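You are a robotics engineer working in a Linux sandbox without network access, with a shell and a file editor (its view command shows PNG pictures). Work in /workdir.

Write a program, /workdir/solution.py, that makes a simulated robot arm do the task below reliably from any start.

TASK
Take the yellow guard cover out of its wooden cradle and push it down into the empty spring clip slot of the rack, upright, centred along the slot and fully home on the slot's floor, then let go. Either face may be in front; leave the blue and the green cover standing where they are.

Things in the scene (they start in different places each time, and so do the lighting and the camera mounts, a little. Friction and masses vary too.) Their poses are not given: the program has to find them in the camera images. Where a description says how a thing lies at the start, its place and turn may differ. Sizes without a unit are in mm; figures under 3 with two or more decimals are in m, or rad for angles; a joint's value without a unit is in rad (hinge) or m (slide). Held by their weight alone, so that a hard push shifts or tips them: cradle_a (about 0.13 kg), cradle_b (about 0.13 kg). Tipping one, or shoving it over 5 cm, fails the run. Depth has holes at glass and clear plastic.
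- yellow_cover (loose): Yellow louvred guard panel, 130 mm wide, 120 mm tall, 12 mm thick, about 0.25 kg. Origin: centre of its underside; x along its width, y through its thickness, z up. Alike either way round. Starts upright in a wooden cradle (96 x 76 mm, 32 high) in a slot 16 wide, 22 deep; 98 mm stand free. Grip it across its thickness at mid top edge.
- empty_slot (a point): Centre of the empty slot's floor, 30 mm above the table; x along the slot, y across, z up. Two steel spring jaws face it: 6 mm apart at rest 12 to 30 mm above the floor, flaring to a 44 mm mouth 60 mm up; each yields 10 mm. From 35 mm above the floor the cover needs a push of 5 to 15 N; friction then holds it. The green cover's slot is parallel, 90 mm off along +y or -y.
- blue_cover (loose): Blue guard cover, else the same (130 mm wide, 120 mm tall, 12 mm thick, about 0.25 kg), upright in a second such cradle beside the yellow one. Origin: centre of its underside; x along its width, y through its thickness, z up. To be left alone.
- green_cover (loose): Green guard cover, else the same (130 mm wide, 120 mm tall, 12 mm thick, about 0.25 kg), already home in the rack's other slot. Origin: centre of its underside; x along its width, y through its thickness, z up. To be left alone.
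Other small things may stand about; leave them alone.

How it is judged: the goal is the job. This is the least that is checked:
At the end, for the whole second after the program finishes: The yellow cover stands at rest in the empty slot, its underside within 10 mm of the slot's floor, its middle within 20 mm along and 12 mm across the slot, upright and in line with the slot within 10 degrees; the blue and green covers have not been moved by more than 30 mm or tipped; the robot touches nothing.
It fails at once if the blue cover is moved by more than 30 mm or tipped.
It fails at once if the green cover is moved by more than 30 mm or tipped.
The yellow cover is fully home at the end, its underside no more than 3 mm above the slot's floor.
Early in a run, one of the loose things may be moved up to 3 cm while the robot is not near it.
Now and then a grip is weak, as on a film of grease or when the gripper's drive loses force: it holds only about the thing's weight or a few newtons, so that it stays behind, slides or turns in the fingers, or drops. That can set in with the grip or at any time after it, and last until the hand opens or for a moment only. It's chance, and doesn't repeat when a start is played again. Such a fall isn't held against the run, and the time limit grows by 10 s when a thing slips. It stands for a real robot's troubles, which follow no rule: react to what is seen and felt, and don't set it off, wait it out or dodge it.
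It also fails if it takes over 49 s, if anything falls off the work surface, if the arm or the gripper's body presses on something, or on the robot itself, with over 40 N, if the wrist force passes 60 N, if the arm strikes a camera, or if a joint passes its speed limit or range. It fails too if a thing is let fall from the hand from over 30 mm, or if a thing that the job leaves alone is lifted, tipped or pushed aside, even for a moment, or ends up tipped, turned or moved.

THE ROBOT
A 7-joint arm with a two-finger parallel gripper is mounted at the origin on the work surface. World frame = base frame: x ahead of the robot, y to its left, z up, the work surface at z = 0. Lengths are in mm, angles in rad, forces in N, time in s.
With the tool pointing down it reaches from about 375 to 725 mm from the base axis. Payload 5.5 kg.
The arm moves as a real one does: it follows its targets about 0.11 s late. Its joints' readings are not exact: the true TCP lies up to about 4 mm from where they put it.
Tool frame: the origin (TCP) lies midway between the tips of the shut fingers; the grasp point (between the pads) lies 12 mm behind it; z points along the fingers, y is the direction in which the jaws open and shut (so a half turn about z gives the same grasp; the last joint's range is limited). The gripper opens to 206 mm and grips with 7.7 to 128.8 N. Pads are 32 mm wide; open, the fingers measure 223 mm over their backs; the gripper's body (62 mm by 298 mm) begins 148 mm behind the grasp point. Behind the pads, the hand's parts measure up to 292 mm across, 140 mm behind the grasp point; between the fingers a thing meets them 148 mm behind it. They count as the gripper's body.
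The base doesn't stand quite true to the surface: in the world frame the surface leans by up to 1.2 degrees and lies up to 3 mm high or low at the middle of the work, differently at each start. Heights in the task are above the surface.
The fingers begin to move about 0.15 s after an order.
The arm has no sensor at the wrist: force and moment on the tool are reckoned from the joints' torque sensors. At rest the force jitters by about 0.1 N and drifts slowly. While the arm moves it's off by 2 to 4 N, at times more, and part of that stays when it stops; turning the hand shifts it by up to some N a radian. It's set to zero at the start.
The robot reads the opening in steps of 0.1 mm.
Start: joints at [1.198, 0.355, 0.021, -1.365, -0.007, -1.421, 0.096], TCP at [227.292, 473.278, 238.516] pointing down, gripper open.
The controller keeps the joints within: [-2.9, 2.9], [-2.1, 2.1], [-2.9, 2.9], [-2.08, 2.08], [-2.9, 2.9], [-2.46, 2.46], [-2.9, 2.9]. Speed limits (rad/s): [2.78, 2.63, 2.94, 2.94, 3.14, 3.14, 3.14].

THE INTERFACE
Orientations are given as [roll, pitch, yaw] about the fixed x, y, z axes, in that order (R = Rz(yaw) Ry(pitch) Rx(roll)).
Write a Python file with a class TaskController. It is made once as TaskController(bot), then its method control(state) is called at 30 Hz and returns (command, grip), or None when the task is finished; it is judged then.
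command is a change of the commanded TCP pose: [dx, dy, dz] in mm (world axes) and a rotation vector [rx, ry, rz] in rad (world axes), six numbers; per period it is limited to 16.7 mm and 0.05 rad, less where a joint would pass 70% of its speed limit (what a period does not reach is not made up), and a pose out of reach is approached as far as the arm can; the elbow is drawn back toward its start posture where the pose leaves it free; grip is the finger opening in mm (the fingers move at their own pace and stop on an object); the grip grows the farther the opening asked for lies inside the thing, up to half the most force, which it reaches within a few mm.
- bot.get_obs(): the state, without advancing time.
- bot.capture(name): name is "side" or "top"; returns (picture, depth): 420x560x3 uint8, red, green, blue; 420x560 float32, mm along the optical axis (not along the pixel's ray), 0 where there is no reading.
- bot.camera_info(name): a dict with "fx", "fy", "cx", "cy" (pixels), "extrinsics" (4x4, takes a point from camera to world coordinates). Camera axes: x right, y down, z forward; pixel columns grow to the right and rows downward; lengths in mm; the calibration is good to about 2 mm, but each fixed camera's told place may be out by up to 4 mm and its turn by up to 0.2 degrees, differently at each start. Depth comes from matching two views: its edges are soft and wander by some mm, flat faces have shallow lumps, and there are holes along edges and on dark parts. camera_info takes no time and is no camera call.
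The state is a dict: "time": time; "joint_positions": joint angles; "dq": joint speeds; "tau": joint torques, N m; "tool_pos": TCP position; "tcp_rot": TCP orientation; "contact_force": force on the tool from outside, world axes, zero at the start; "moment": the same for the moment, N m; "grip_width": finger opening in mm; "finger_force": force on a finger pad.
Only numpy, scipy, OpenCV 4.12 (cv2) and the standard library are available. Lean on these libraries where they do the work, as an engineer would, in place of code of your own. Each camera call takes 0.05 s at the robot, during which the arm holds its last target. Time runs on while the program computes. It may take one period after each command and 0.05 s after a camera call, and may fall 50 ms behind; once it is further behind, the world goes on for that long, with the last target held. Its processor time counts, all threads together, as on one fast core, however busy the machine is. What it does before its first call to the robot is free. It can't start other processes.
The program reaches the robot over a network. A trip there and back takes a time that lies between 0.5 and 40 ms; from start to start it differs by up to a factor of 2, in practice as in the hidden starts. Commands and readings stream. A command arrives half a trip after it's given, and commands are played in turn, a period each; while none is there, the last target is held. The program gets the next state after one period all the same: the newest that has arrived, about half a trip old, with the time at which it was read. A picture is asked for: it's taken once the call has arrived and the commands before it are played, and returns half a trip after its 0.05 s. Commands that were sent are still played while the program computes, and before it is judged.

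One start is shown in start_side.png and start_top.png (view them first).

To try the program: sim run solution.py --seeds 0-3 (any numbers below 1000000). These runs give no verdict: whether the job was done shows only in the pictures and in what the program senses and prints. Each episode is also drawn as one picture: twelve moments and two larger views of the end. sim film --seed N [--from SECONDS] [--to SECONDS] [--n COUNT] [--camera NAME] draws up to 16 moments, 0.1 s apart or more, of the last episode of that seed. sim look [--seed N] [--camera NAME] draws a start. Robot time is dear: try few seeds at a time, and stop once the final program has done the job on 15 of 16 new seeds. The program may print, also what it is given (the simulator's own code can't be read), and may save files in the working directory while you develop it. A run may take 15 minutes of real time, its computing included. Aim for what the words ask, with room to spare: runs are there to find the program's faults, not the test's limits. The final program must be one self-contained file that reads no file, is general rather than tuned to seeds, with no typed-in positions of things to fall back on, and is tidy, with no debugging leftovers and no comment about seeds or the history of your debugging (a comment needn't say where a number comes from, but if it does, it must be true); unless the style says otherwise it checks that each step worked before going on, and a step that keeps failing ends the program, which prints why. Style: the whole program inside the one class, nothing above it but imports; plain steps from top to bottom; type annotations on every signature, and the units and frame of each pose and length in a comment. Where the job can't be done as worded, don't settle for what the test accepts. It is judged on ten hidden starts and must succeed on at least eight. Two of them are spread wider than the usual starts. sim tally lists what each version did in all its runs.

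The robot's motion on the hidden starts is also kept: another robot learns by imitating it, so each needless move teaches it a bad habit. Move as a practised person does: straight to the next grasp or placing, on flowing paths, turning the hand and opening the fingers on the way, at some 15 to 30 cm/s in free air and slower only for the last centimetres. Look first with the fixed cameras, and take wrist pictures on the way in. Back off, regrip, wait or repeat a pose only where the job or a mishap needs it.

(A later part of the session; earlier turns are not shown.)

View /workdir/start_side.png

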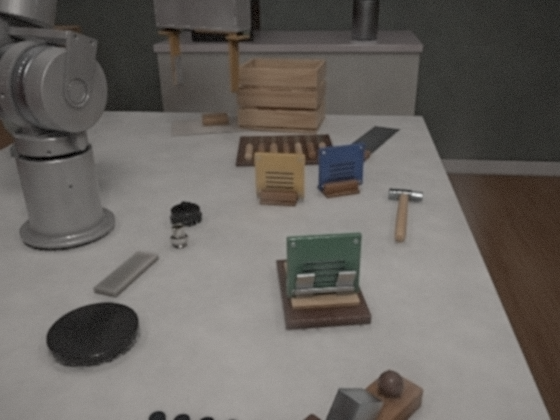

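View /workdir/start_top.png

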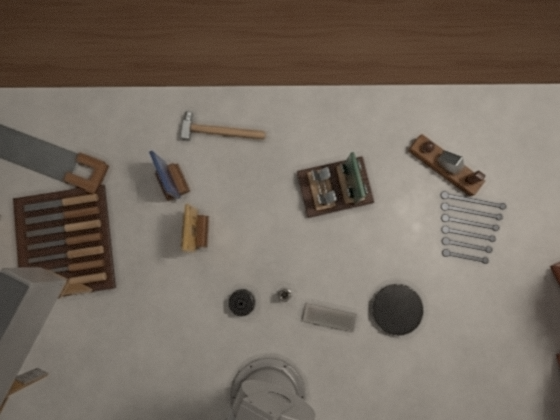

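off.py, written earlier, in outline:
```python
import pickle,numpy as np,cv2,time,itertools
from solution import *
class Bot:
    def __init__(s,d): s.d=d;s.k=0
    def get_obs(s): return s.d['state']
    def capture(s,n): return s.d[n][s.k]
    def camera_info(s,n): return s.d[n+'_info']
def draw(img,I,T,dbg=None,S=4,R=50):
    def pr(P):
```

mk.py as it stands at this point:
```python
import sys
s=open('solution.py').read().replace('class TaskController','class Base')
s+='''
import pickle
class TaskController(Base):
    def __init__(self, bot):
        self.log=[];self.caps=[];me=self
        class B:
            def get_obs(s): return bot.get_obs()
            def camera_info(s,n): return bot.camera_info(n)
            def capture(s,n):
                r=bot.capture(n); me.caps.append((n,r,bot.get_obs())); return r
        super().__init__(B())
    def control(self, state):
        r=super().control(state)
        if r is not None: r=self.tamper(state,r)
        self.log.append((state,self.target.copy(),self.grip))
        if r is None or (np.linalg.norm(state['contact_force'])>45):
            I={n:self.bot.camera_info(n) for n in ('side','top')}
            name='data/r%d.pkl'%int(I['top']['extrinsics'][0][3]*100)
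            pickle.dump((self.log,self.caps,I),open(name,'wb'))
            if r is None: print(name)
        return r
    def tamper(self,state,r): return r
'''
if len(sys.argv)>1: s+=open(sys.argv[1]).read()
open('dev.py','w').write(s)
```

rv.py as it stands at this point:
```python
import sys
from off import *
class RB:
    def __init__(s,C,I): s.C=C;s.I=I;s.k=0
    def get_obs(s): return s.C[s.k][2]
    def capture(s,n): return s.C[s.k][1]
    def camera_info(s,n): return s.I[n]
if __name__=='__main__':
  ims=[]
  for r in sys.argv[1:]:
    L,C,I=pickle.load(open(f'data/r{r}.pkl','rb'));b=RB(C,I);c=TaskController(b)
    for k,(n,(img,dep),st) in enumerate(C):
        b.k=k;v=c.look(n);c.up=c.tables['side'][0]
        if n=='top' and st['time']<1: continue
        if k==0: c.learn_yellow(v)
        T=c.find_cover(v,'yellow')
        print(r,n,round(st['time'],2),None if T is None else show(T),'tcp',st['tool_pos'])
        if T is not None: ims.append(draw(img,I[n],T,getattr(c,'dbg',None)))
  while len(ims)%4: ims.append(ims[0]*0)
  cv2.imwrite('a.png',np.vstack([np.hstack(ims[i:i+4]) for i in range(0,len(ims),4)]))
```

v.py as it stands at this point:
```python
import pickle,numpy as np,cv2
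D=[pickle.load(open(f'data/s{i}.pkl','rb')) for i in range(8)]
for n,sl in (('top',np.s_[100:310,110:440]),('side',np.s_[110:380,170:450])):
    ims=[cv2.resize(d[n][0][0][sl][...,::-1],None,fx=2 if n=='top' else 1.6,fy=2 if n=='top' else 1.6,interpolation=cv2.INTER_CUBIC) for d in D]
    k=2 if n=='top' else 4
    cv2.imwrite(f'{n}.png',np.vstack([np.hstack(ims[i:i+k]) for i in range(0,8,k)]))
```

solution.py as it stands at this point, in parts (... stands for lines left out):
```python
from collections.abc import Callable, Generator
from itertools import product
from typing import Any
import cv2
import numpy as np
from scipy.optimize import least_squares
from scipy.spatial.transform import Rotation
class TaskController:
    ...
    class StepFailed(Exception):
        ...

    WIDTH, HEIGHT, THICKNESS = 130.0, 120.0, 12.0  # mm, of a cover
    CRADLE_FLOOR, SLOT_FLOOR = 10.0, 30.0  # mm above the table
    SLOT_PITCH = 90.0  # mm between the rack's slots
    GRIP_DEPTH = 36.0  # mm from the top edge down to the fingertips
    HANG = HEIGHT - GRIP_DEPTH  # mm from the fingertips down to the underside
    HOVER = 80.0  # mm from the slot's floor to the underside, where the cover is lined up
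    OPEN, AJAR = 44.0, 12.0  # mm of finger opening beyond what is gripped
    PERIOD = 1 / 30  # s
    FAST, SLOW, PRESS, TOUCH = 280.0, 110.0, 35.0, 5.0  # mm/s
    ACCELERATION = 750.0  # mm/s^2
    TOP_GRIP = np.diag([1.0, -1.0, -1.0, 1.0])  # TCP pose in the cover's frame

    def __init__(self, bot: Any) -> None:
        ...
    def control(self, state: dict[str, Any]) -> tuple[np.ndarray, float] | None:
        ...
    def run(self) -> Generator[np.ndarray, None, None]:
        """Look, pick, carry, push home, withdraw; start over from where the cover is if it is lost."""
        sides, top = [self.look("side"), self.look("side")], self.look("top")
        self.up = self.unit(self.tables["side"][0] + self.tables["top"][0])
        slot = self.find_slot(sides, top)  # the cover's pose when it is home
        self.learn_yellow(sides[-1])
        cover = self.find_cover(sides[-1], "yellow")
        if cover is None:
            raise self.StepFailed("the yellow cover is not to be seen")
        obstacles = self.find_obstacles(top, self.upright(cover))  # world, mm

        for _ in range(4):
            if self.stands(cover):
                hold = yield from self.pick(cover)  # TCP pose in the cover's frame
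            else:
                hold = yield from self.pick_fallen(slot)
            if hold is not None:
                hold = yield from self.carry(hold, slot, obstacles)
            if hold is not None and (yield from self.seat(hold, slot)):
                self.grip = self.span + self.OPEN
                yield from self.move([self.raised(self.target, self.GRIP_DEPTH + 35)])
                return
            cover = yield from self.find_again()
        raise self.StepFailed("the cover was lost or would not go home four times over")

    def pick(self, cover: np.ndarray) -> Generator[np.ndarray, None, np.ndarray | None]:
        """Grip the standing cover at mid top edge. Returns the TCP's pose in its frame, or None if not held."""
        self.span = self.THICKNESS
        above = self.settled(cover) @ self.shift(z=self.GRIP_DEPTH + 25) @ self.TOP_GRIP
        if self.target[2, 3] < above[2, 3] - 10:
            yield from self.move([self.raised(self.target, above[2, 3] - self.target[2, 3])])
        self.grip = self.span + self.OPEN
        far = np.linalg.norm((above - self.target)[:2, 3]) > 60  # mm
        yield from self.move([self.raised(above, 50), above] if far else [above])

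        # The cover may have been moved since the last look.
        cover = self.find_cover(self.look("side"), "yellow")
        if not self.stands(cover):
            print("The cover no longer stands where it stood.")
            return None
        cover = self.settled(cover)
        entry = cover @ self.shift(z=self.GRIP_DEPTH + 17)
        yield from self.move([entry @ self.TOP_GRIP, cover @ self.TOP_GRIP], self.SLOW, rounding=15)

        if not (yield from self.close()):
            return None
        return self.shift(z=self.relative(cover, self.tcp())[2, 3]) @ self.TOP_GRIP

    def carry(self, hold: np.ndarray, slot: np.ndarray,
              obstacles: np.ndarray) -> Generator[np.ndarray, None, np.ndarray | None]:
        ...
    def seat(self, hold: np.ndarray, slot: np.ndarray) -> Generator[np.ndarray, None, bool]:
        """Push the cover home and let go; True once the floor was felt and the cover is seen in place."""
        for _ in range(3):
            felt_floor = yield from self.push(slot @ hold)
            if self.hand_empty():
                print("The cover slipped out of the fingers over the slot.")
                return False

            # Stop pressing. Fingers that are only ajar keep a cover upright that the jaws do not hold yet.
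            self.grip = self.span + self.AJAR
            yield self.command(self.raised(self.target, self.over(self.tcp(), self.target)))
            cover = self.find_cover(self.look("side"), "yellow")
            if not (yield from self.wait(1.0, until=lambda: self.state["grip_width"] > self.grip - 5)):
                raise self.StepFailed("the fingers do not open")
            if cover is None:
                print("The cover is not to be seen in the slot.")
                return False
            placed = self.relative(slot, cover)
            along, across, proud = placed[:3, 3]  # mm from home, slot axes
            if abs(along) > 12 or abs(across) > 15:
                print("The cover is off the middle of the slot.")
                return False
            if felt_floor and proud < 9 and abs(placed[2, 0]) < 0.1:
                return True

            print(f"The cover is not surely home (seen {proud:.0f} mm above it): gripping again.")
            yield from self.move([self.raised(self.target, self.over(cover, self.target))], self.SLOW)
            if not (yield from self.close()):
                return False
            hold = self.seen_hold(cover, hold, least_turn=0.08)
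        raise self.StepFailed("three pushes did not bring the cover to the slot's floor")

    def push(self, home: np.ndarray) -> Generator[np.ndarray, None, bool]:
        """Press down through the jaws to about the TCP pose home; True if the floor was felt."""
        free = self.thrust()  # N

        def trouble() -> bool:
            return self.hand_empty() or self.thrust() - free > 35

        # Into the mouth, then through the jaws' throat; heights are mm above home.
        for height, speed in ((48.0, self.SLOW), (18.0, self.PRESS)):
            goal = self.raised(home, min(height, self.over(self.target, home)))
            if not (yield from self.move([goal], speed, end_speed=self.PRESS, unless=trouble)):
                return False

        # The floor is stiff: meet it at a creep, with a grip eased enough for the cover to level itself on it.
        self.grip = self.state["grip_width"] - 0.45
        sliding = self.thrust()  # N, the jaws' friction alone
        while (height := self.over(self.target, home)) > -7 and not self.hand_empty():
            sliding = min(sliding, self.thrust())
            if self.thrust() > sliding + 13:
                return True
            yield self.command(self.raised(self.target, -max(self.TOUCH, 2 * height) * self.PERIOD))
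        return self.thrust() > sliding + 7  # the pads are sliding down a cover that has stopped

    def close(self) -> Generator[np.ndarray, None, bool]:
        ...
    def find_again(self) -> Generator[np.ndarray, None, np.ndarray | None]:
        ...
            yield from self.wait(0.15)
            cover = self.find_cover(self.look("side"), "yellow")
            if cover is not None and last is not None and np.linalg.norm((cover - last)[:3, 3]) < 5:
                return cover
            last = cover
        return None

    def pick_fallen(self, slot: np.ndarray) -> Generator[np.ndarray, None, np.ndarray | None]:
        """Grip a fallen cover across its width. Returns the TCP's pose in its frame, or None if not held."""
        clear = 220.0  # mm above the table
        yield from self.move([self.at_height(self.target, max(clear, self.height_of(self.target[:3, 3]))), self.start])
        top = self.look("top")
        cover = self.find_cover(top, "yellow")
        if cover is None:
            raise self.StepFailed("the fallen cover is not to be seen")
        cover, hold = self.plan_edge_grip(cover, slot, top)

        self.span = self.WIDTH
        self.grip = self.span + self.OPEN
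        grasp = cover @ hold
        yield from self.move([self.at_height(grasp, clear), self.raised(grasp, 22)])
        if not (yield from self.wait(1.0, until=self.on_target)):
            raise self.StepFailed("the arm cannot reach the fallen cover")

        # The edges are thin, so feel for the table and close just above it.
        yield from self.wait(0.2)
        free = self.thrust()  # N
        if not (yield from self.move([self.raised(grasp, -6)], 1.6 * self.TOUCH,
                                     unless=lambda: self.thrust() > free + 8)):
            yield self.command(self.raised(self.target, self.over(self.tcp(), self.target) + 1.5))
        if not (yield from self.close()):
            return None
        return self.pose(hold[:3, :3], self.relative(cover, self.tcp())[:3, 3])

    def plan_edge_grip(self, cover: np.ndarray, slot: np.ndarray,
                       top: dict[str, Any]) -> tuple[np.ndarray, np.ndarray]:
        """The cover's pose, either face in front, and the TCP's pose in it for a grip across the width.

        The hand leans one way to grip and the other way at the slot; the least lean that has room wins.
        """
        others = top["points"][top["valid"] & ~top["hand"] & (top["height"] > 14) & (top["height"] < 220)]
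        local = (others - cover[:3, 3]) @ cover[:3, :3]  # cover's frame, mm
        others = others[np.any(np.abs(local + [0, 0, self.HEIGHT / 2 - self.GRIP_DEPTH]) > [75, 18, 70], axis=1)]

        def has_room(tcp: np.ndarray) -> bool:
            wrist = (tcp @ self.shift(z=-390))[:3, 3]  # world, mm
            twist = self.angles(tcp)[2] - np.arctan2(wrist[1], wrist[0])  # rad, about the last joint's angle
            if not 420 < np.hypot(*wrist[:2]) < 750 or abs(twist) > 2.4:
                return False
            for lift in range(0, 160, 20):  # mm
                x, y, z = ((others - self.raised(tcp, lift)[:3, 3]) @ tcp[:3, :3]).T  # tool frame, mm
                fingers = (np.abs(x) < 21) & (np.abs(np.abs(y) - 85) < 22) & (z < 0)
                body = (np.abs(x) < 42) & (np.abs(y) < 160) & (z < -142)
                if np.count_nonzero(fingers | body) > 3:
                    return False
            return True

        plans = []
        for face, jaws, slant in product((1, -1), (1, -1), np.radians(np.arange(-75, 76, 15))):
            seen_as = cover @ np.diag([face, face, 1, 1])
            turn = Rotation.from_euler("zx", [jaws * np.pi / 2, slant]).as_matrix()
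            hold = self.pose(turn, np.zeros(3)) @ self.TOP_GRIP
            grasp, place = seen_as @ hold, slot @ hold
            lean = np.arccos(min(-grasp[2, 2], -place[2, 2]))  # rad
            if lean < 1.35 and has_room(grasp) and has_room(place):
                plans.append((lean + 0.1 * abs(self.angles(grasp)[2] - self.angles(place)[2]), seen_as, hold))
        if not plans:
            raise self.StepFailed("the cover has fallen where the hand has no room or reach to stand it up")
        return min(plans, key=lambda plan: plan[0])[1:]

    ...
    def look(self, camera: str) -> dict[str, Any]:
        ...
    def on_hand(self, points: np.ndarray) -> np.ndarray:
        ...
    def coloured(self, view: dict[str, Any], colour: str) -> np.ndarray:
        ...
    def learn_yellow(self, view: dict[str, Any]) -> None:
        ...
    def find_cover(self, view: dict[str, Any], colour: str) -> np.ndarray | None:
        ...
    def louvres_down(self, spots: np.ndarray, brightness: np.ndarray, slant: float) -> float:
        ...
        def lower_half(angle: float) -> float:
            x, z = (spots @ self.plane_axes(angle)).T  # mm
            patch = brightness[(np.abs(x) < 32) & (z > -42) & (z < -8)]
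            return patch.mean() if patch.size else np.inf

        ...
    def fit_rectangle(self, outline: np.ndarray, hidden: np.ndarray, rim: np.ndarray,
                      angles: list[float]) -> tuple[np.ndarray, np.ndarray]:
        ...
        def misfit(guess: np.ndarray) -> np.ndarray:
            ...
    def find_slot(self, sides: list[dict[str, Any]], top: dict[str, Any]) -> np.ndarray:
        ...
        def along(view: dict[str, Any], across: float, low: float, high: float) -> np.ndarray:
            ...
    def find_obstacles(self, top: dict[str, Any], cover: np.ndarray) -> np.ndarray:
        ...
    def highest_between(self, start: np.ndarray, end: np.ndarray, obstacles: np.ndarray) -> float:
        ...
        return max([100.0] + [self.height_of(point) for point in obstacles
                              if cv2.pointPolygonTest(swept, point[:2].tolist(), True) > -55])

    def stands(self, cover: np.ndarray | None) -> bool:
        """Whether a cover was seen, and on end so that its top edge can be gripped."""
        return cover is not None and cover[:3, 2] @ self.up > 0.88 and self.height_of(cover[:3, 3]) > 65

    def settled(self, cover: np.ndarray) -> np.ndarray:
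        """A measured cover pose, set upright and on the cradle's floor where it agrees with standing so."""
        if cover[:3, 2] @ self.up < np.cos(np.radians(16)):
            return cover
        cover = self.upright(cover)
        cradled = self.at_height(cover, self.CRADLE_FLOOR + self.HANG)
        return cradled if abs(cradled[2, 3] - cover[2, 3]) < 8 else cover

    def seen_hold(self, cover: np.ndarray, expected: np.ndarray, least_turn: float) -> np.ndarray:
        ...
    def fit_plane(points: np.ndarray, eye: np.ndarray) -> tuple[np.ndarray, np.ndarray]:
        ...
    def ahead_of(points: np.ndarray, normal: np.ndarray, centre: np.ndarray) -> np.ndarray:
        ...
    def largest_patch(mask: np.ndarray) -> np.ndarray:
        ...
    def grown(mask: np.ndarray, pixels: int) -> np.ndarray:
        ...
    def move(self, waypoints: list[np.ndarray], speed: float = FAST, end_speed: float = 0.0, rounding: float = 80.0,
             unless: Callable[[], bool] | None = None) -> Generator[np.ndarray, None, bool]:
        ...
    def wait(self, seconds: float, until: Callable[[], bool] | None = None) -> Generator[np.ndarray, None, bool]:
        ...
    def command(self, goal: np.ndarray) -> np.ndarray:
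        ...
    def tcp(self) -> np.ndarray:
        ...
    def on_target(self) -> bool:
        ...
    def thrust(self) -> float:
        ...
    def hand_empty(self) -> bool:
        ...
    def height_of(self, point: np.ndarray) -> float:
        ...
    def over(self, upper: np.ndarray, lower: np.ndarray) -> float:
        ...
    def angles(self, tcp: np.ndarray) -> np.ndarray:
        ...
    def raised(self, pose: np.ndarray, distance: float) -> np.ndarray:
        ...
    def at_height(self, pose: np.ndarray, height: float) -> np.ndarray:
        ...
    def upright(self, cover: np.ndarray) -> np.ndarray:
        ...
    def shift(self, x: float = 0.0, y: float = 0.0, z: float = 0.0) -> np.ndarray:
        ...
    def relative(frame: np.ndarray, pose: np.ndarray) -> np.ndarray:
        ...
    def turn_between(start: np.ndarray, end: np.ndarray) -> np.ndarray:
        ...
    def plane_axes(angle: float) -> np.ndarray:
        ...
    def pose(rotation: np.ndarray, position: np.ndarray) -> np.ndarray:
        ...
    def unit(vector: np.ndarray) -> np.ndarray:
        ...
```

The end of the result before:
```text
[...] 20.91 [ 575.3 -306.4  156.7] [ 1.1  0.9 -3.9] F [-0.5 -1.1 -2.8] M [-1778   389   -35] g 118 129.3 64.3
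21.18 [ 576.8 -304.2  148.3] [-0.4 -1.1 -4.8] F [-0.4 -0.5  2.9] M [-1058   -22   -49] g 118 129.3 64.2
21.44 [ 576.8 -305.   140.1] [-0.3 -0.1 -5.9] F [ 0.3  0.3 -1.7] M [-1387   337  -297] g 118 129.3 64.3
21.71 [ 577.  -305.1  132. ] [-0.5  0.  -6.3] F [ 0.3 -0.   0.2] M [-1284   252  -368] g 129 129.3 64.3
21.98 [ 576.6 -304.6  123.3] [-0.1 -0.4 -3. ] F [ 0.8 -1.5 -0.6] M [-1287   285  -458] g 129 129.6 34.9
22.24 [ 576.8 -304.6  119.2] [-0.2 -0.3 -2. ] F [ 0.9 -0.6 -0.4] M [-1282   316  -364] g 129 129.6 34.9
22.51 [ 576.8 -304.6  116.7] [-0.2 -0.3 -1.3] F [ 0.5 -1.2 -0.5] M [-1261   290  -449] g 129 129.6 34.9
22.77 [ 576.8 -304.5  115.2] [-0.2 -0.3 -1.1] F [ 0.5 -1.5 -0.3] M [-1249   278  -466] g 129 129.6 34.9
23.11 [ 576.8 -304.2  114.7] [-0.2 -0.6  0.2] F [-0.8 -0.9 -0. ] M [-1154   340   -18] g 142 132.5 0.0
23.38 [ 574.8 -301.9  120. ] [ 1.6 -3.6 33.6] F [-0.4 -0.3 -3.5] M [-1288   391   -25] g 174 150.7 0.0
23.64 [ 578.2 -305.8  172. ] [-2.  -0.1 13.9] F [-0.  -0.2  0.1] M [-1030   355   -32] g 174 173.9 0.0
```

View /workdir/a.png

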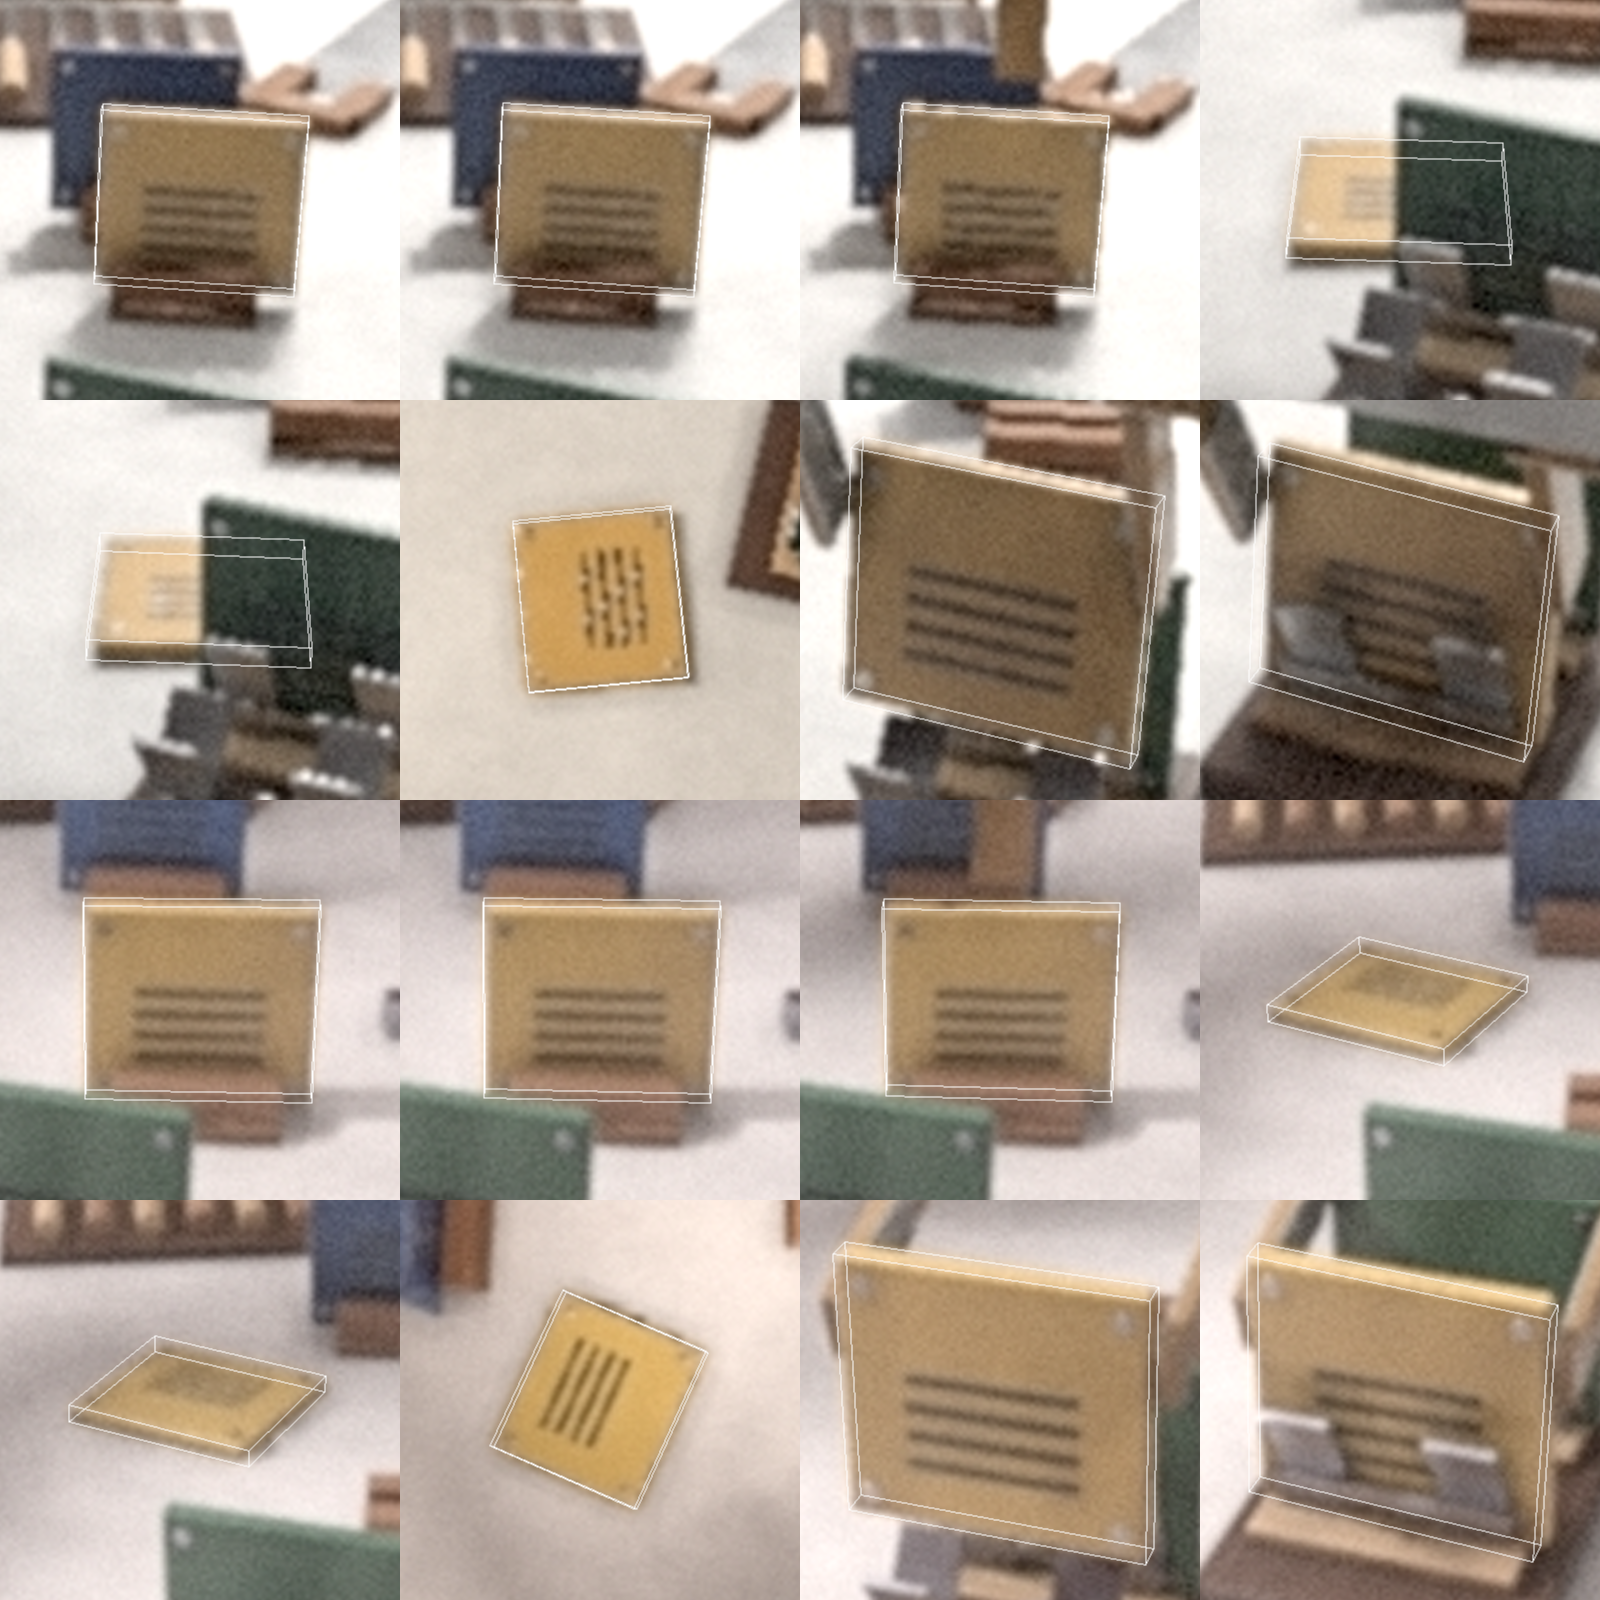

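```bash
cd /workdir; python3 - <<'E'
s=open('solution.py').read()
def rep(a,b):
    global s
    assert s.count(a)==1,(s.count(a),a)
    s=s.replace(a,b)
rep("patch.mean() if","np.percentile(patch, 20) if")
rep("(np.abs(np.abs(y) - 85) < 22) & (z < 0)","(np.abs(y) > 52) & (np.abs(y) < 107) & (z < 0)")
rep("""            if not 420 < np.hypot(*wrist[:2]) < 750 or abs(twist) > 2.4:""","""            stretch = np.linalg.norm(wrist - [0, 0, 310])  # mm from the shoulder
            if not 412 < stretch < 765 or abs(twist) > 2.5:""")
rep("np.arange(-75, 76, 15)","np.arange(-75, 76, 7.5)")
rep("""            if hold is not None:
                hold = yield from self.carry""","""            if hold is not None and not self.in_slot(self.target @ np.linalg.inv(hold), slot, slack=6):
                hold = yield from self.carry""")
rep("""            if cover is None:
                print("The cover is not to be seen in the slot.")
                return False
            placed = self.relative(slot, cover)
            along, across, proud = placed[:3, 3]  # mm from home, slot axes
            if abs(along) > 12 or abs(across) > 15:
                print("The cover is off the middle of the slot.")
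                return False
            if felt_floor and proud < 9 and abs(placed[2, 0]) < 0.1:
""","""            if cover is None or not self.in_slot(cover, slot, slack=12):
                print("The cover is not seen in the middle of the slot.")
                return False
            proud, roll = self.over(cover, slot), cover[:3, 0] @ self.up  # mm, rad
            if felt_floor and proud < 9 and abs(roll) < 0.1:
""")
rep("    def settled(",'''    def in_slot(self, cover: np.ndarray, slot: np.ndarray, slack: float) -> bool:
        """Whether the cover stands in the slot, at any depth, within slack (mm) along and across it."""
        return self.stands(cover) and np.abs(self.relative(slot, cover)[:2, 3]).max() < slack

    def settled(''')
rep("""        self.grip = self.span + self.OPEN
        last = None
""","""        self.grip = self.span + self.OPEN
        if self.span == self.WIDTH:  # a leaning hand blocks the view
            yield from self.clear_view()
        last = None
""")
rep("""        clear = 220.0  # mm above the table
        yield from self.move([self.at_height(self.target, max(clear, self.height_of(self.target[:3, 3]))), self.start])
""","""        yield from self.clear_view()
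""")
rep("self.at_height(grasp, clear)","self.at_height(grasp, self.CLEAR)")
rep("    OPEN, AJAR =","    CLEAR = 220.0  # mm above the table at which the empty hand travels\n    OPEN, AJAR =")
rep("    def pick_fallen(",'''    def clear_view(self) -> Generator[np.ndarray, None, None]:
        """Take the opened hand up and out of the cameras' way."""
        yield from self.wait(0.5, until=lambda: self.state["grip_width"] > self.span + 5)
        height = max(self.CLEAR, self.height_of(self.target[:3, 3]))  # mm above the table
        yield from self.move([self.at_height(self.target, height), self.start])

    def pick_fallen(''')
open('solution.py','w').write(s)
E
cat > cov.py <<'E'
from off import *
rng=np.random.default_rng(0);ok=n=0
for i in range(8):
    b=Bot(pickle.load(open(f'data/s{i}.pkl','rb')));c=TaskController(b);s=c.look('side');t=c.look('top');c.learn_yellow(s);slot=c.find_slot([s],t);y=c.find_cover(s,'yellow')
    loc=np.abs((t['points']-y[:3,3])@y[:3,:3]);t['valid']&=~((loc[...,0]<90)&(loc[...,1]<30)&(t['height']>36))
    P=t['points'][t['valid']&(t['height']>14)]
    for k in range(40):
        u=rng.random();p=y[:3,3]*u+slot[:3,3]*(1-u);p[2]=6
        T=c.pose(Rotation.from_euler('xyz',[rng.choice([-1,1])*np.pi/2,0,rng.normal(0,.3)]).as_matrix(),p)@c.shift(z=60)
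        l=(P-T[:3,3])@T[:3,:3]
        if ((abs(l[:,0])<65)&(abs(l[:,2]+24)<60)).sum()>3: continue
        n+=1;t0=time.process_time()
        try: c.plan_edge_grip(T,slot,t);ok+=1
        except c.StepFailed: pass
print(ok,n,time.process_time()-t0)
E
python3 cov.py
cat > weak.txt <<'E'
    def tamper(self,state,r):
        key=int(self.bot.camera_info('top')['extrinsics'][0][3]*100)
        d=self.__dict__
        if 't0' not in d and state['finger_force']>50: self.t0=state['time']
        if 't0' in d and r[1]>15: self.over_=1
        if 't0' in d and 'over_' not in d:
            t=state['time']-self.t0
            if key==38027 and len(self.caps)>=5: return r[0],11.93
            if key==38937 and 1.2<t<1.33: return r[0],12.0
        return r
E
cat dbg.txt weak.txt > both.txt; python3 mk.py both.txt; sim run dev.py --seeds 5-6
```

```text
19 29 0.21965832900000004
seed 5: ran (11.24 s, 0.07 s of it while the program computed)
  peaks (forces smoothed over 0.04 s; joint_speed as a share of its limit): {'wrist_N': 11.12, 'joint_speed': 0.21}
  printed:
    hold [ 1.8  3.6 -3.4] exp z -1.9 roll 0.6 yaw -1.7
    t 9.1 push True end 0.1 maxF [ 2.4  2.5 10.3] ff 6 slide [0.2 0.5 2.8]
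    final [ 0.5  1.2 -1.9] -1.3
    Done: the yellow cover is home.
    data/r38027.pkl
seed 6: ran (10.2 s, 0.07 s of it while the program computed)
  peaks (forces smoothed over 0.04 s; joint_speed as a share of its limit): {'wrist_N': 31.16, 'joint_speed': 0.19}
  printed:
    hold [ 2.1 -7.2  5.6] exp z -1.9 roll 0.3 yaw 0.2
    t 8.1 push True end 2.6 maxF [ 2.6  2.2 11.3] ff 26 slide [-1.   1.7  1.7]
    final [1.1 0.  1.9] 1.1
    Done: the yellow cover is home.
    data/r38937.pkl
seed 5 drawn, picture: /workdir/pics/film_32_5.png
seed 6 drawn, picture: /workdir/pics/film_32_6.png
2 run
```

```bash
cd /workdir; sed -i 's/\["grip_width"\] - 0.45/["grip_width"] - 0.3/' solution.py
python3 - <<'E'
w=open('weak.txt').read()
w=w.replace("return r[0],11.93","return r[0],(11.99 if state['tool_pos'][2]<175 else 11.8)").replace("if key==38937 and 1.2<t<1.33: return r[0],12.0","if key==38937 and t>1.75 and state['grip_width']>11: return r[0],(12.0 if state['finger_force']>0.05 or t<2 else 0)\n            if key==35121 and len(self.caps)>=5: return r[0],(11.99 if state['tool_pos'][2]<175 else 11.8)")
open('weak.txt','w').write(w)
E
cat dbg.txt weak.txt > both.txt; python3 mk.py both.txt; sim run dev.py --seeds 5-7
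```

```text
seed 5: ran (12.44 s, 0.07 s of it while the program computed)
  peaks (forces smoothed over 0.04 s; joint_speed as a share of its limit): {'wrist_N': 8.04, 'joint_speed': 0.21}
  printed:
    hold [ 1.8  3.6 -3.4] exp z -1.9 roll 0.6 yaw -1.7
    t 10.3 push True end -5.1 maxF [ 2.4  2.  12.7] ff 4 slide [ 1.   1.  12.2]
    final [ 0.5  0.9 -2.5] -1.5
    Done: the yellow cover is home.
    data/r38027.pkl
seed 6: ran (9.44 s, 0.07 s of it while the program computed)
  peaks (forces smoothed over 0.04 s; joint_speed as a share of its limit): {'wrist_N': 25.83, 'joint_speed': 0.19}
  printed:
    hold [ 1.3 -7.3 -4.1] exp z -1.9 roll 0.3 yaw -0.2
    t 7.3 push True end 11.2 maxF [2.7 3.1 7.1] ff 13 slide [-1.8  1.7  0.4]
    final [-0.3 -0.   0.7] 0.4
    Done: the yellow cover is home.
    data/r38937.pkl
seed 7: ran (10.22 s, 0.07 s of it while the program computed)
  peaks (forces smoothed over 0.04 s; joint_speed as a share of its limit): {'wrist_N': 20.96, 'joint_speed': 0.22}
  printed:
    hold [-1.8  2.2 -0.9] exp z -2.2 roll 0.1 yaw -0.6
    t 8.1 push True end 7.6 maxF [4.2 3.8 7.1] ff 11 slide [ 0.7 -0.5  2.3]
    final [1.3 0.6 4.5] -0.9
    Done: the yellow cover is home.
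    data/r35121.pkl
seed 5 drawn, picture: /workdir/pics/film_35_5.png
seed 6 drawn, picture: /workdir/pics/film_35_6.png
seed 7 drawn, picture: /workdir/pics/film_35_7.png
3 run
```

```bash
cd /workdir; cat > weak.txt <<'E'
    def key(self): return int(self.bot.camera_info('top')['extrinsics'][0][3]*100)
    def tamper(self,state,r):
        if self.key()==38027 and len(self.caps)==5 and self.over(self.tcp(),self.slot)<38: return r[0],max(r[1],12.6)
        return r
    def seat(self,hold,slot):
        if self.key()!=38027 and 'once' not in self.__dict__:
            self.once=1
            yield from self.move([self.raised(slot@hold,52)])
            yield from self.wait(.3); self.grip=14; yield from self.wait(.3)
            yield from self.move([self.raised(slot@hold,85)])
            return False
        return (yield from super().seat(hold,slot))
E
cat dbg.txt weak.txt > both.txt; python3 mk.py both.txt; sim run dev.py --seeds 5-7
```

```text
seed 5: ran (16.1 s, 0.06 s of it while the program computed)
  peaks (forces smoothed over 0.04 s; joint_speed as a share of its limit): {'wrist_N': 16.25, 'joint_speed': 0.21}
  printed:
    hold [ 2.   3.5 -3.7] exp z -2.0 roll 1.2 yaw -1.5
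    t 10.2 push False end -6.2 maxF [1.4 1.4 5.6] ff 0 slide [ 0.  -0.3  4.5]
    final [ 0.2 -0.2 30.3] -0.5
    The cover is not surely home (seen 30 mm above it): gripping again.
    hold [4.6 3.9 2.6] exp z -2.0 roll -0.9 yaw -1.2
    t 14.0 push True end -3.3 maxF [ 4.7  3.9 10.7] ff 21 slide [-1.1  1.8 -1.6]
    final [ 0.4  1.9 -2. ] -1.5
    Done: the yellow cover is home.
    data/r38027.pkl
seed 6: ran (12.52 s, 0.07 s of it while the program computed)
  peaks (forces smoothed over 0.04 s; joint_speed as a share of its limit): {'wrist_N': 6.02, 'joint_speed': 0.19}
  printed:
    hold [ 1.3 -7.3 -4.1] exp z -1.9 roll 0.3 yaw -0.2
    Stopped: the cover has fallen where the hand has no room or reach to stand it up.
    data/r38937.pkl
seed 7: ran (26.72 s, 0.16 s of it while the program computed)
  peaks (forces smoothed over 0.04 s; joint_speed as a share of its limit): {'wrist_N': 16.18, 'joint_speed': 0.42}
  printed:
    hold [-1.8  2.2 -0.9] exp z -2.2 roll 0.1 yaw -0.6
    hold [-1.   6.3 -4.5] exp z -2.4 roll -92.4 yaw 45.5
    t 24.6 push True end -2.7 maxF [ 1.4  4.1 14. ] ff 25 slide [ 0.5 -1.6  1.5]
    final [-1.4  2.8  3.3] 0.9
    Done: the yellow cover is home.
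    data/r35121.pkl
seed 5 drawn, picture: /workdir/pics/film_38_5.png
seed 6 drawn, picture: /workdir/pics/film_38_6.png
seed 7 drawn, picture: /workdir/pics/film_38_7.png
3 run
```

View /workdir/pics/film_38_6.png

View /workdir/pics/film_38_7.png

```bash
cd /workdir; python3 rv.py 38937 35121
```

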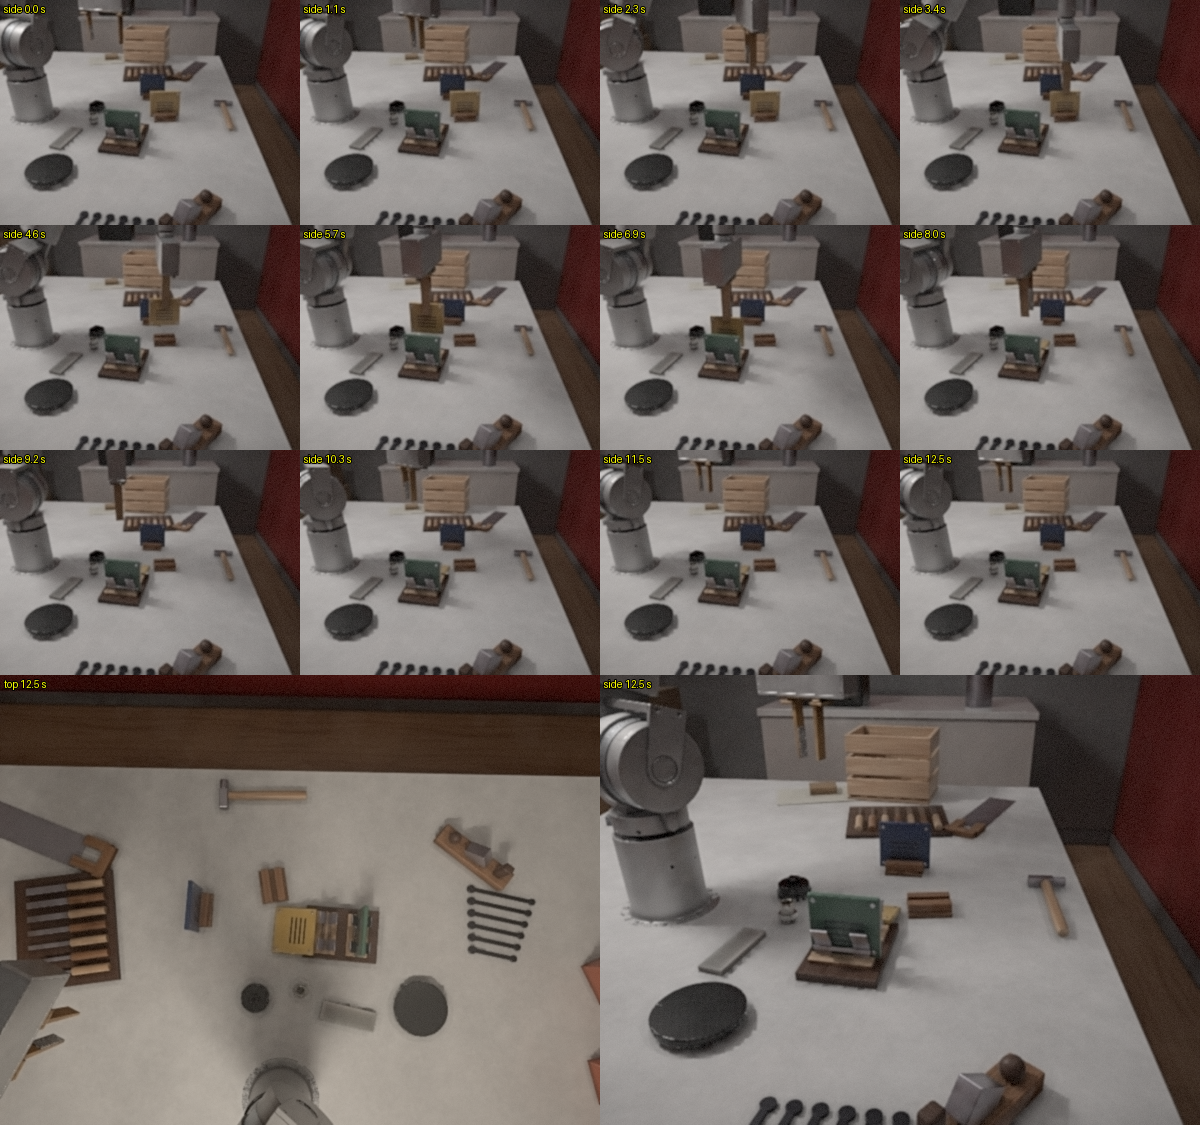

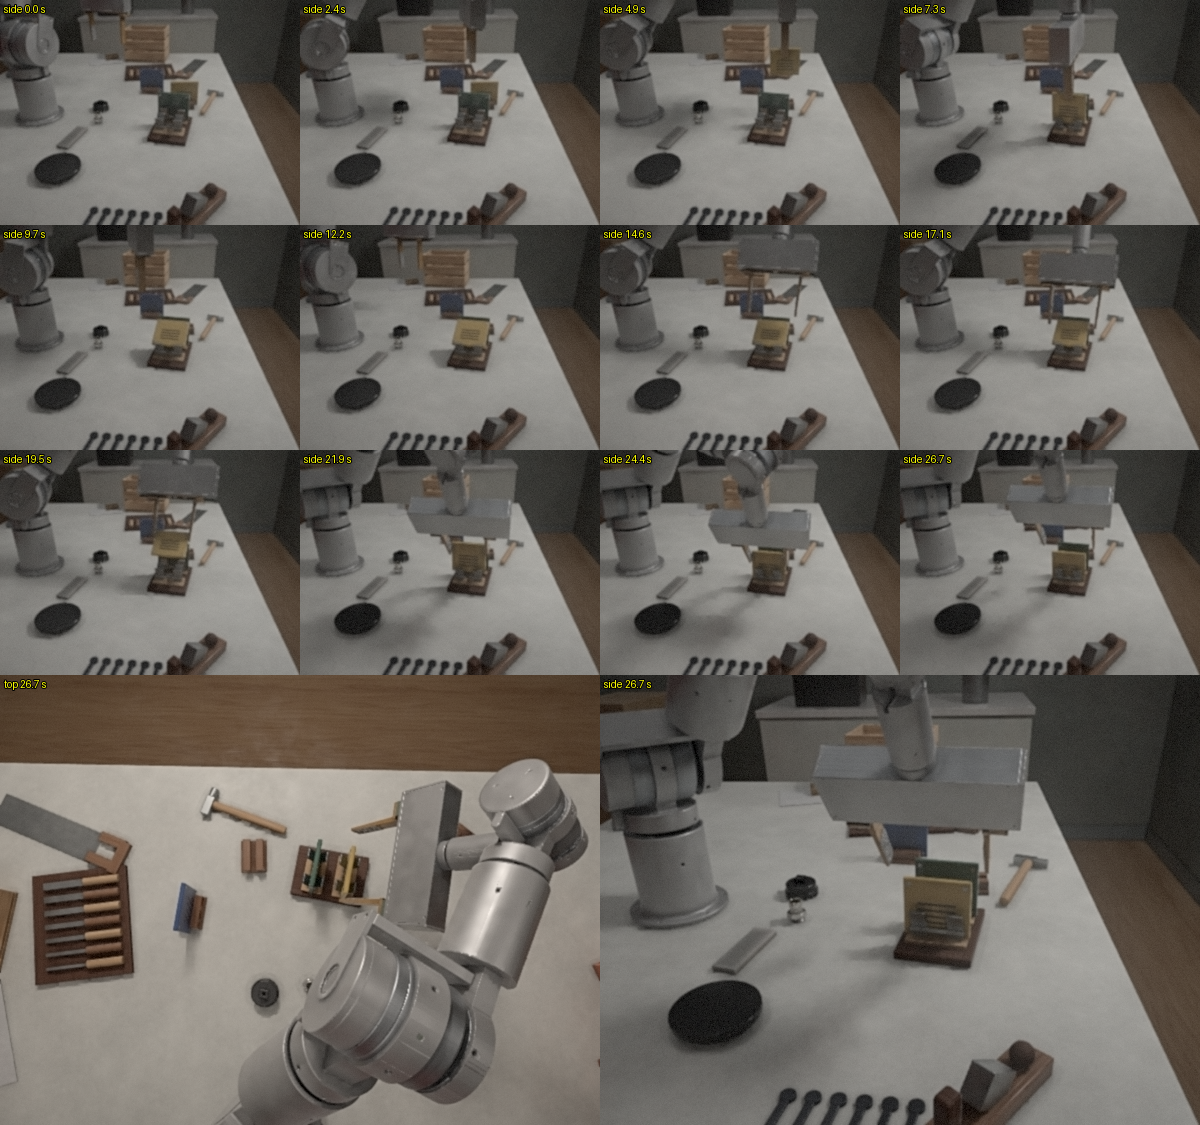

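```text
38937 side 0.06 [589.4  35.2  95.4] [0.4 0.2 9.4] tcp [227.1 472.9 238.1]
38937 side 0.13 [589.5  35.   95.3] [ 0.7  0.7 10.3] tcp [227.1 472.9 238.1]
38937 side 2.98 [589.1  35.4  94.2] [0.9 0.8 8.8] tcp [587.6  34.2 155.7]
38937 side 5.68 [ 453.9 -104.9  199.7] [-0.6  0.4 -3.3] tcp [ 454.7 -112.3  195.7]
38937 side 7.26 [ 455.1 -109.2  147.5] [-2.8  0.5 -4.6] tcp [ 460.7 -119.   200.9]
38937 side 7.46 [456.  -91.8 146.8] [-13.3   1.3  -5. ] tcp [ 457.7 -118.6  199.1]
38937 side 7.66 None tcp [ 457.2 -118.4  198.4]
38937 side 7.87 None tcp [ 456.8 -118.4  197.9]
38937 side 8.07 [523.6 -17.7  11.6] [-116.1    6.7  -52.7] tcp [ 456.6 -118.4  197.7]
38937 side 8.28 [488.3 -10.1  20.4] [-87.9  20.5  47.7] tcp [ 456.7 -118.4  198.2]
38937 top 11.21 [481.3 -44.5  24. ] [91.6 14.4 86.4] tcp [225.6 474.2 241. ]
35121 side 0.06 [659.5 122.4 101.6] [ 3.2 -0.8  2.7] tcp [227.1 472.9 238.1]
35121 side 0.12 [659.6 122.6 101.3] [ 1.4 -0.6  3.5] tcp [227.1 472.9 238.1]
35121 side 2.98 [659.5 121.5 102. ] [ 2.3 -0.9  2.9] tcp [656.  119.9 161.2]
35121 side 6.28 [ 599.5 -153.1  196.9] [ 1.3 -0.7 -8.2] tcp [ 597.9 -150.6  196. ]
35121 side 7.84 [ 601.4 -136.5  147.8] [-8.8  0.3 -9. ] tcp [ 600.4 -147.8  201.8]
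35121 side 8.04 [609.  -87.  121.6] [-59.4  -0.9 -10.1] tcp [ 597.2 -147.2  199.5]
35121 side 8.24 [610.3 -81.  125.3] [-60.    0.4  -9.2] tcp [ 596.9 -147.   198.9]
35121 side 8.44 [610.  -81.1 125.1] [-60.4  -1.   -9.7] tcp [ 596.5 -147.   198.4]
35121 top 11.68 [607.2 -92.2 118.7] [-60.6   1.3  -9.1] tcp [226.9 472.8 240.2]
35121 side 20.97 [ 598.4 -147.1  199. ] [ 1.2  2.1 -8.5] tcp [ 598.2 -140.6  194.6]
35121 side 24.7 [ 597.5 -145.7  118.7] [  0.4  -1.2 -10.4] tcp [ 598.8 -141.4  110.2]
```

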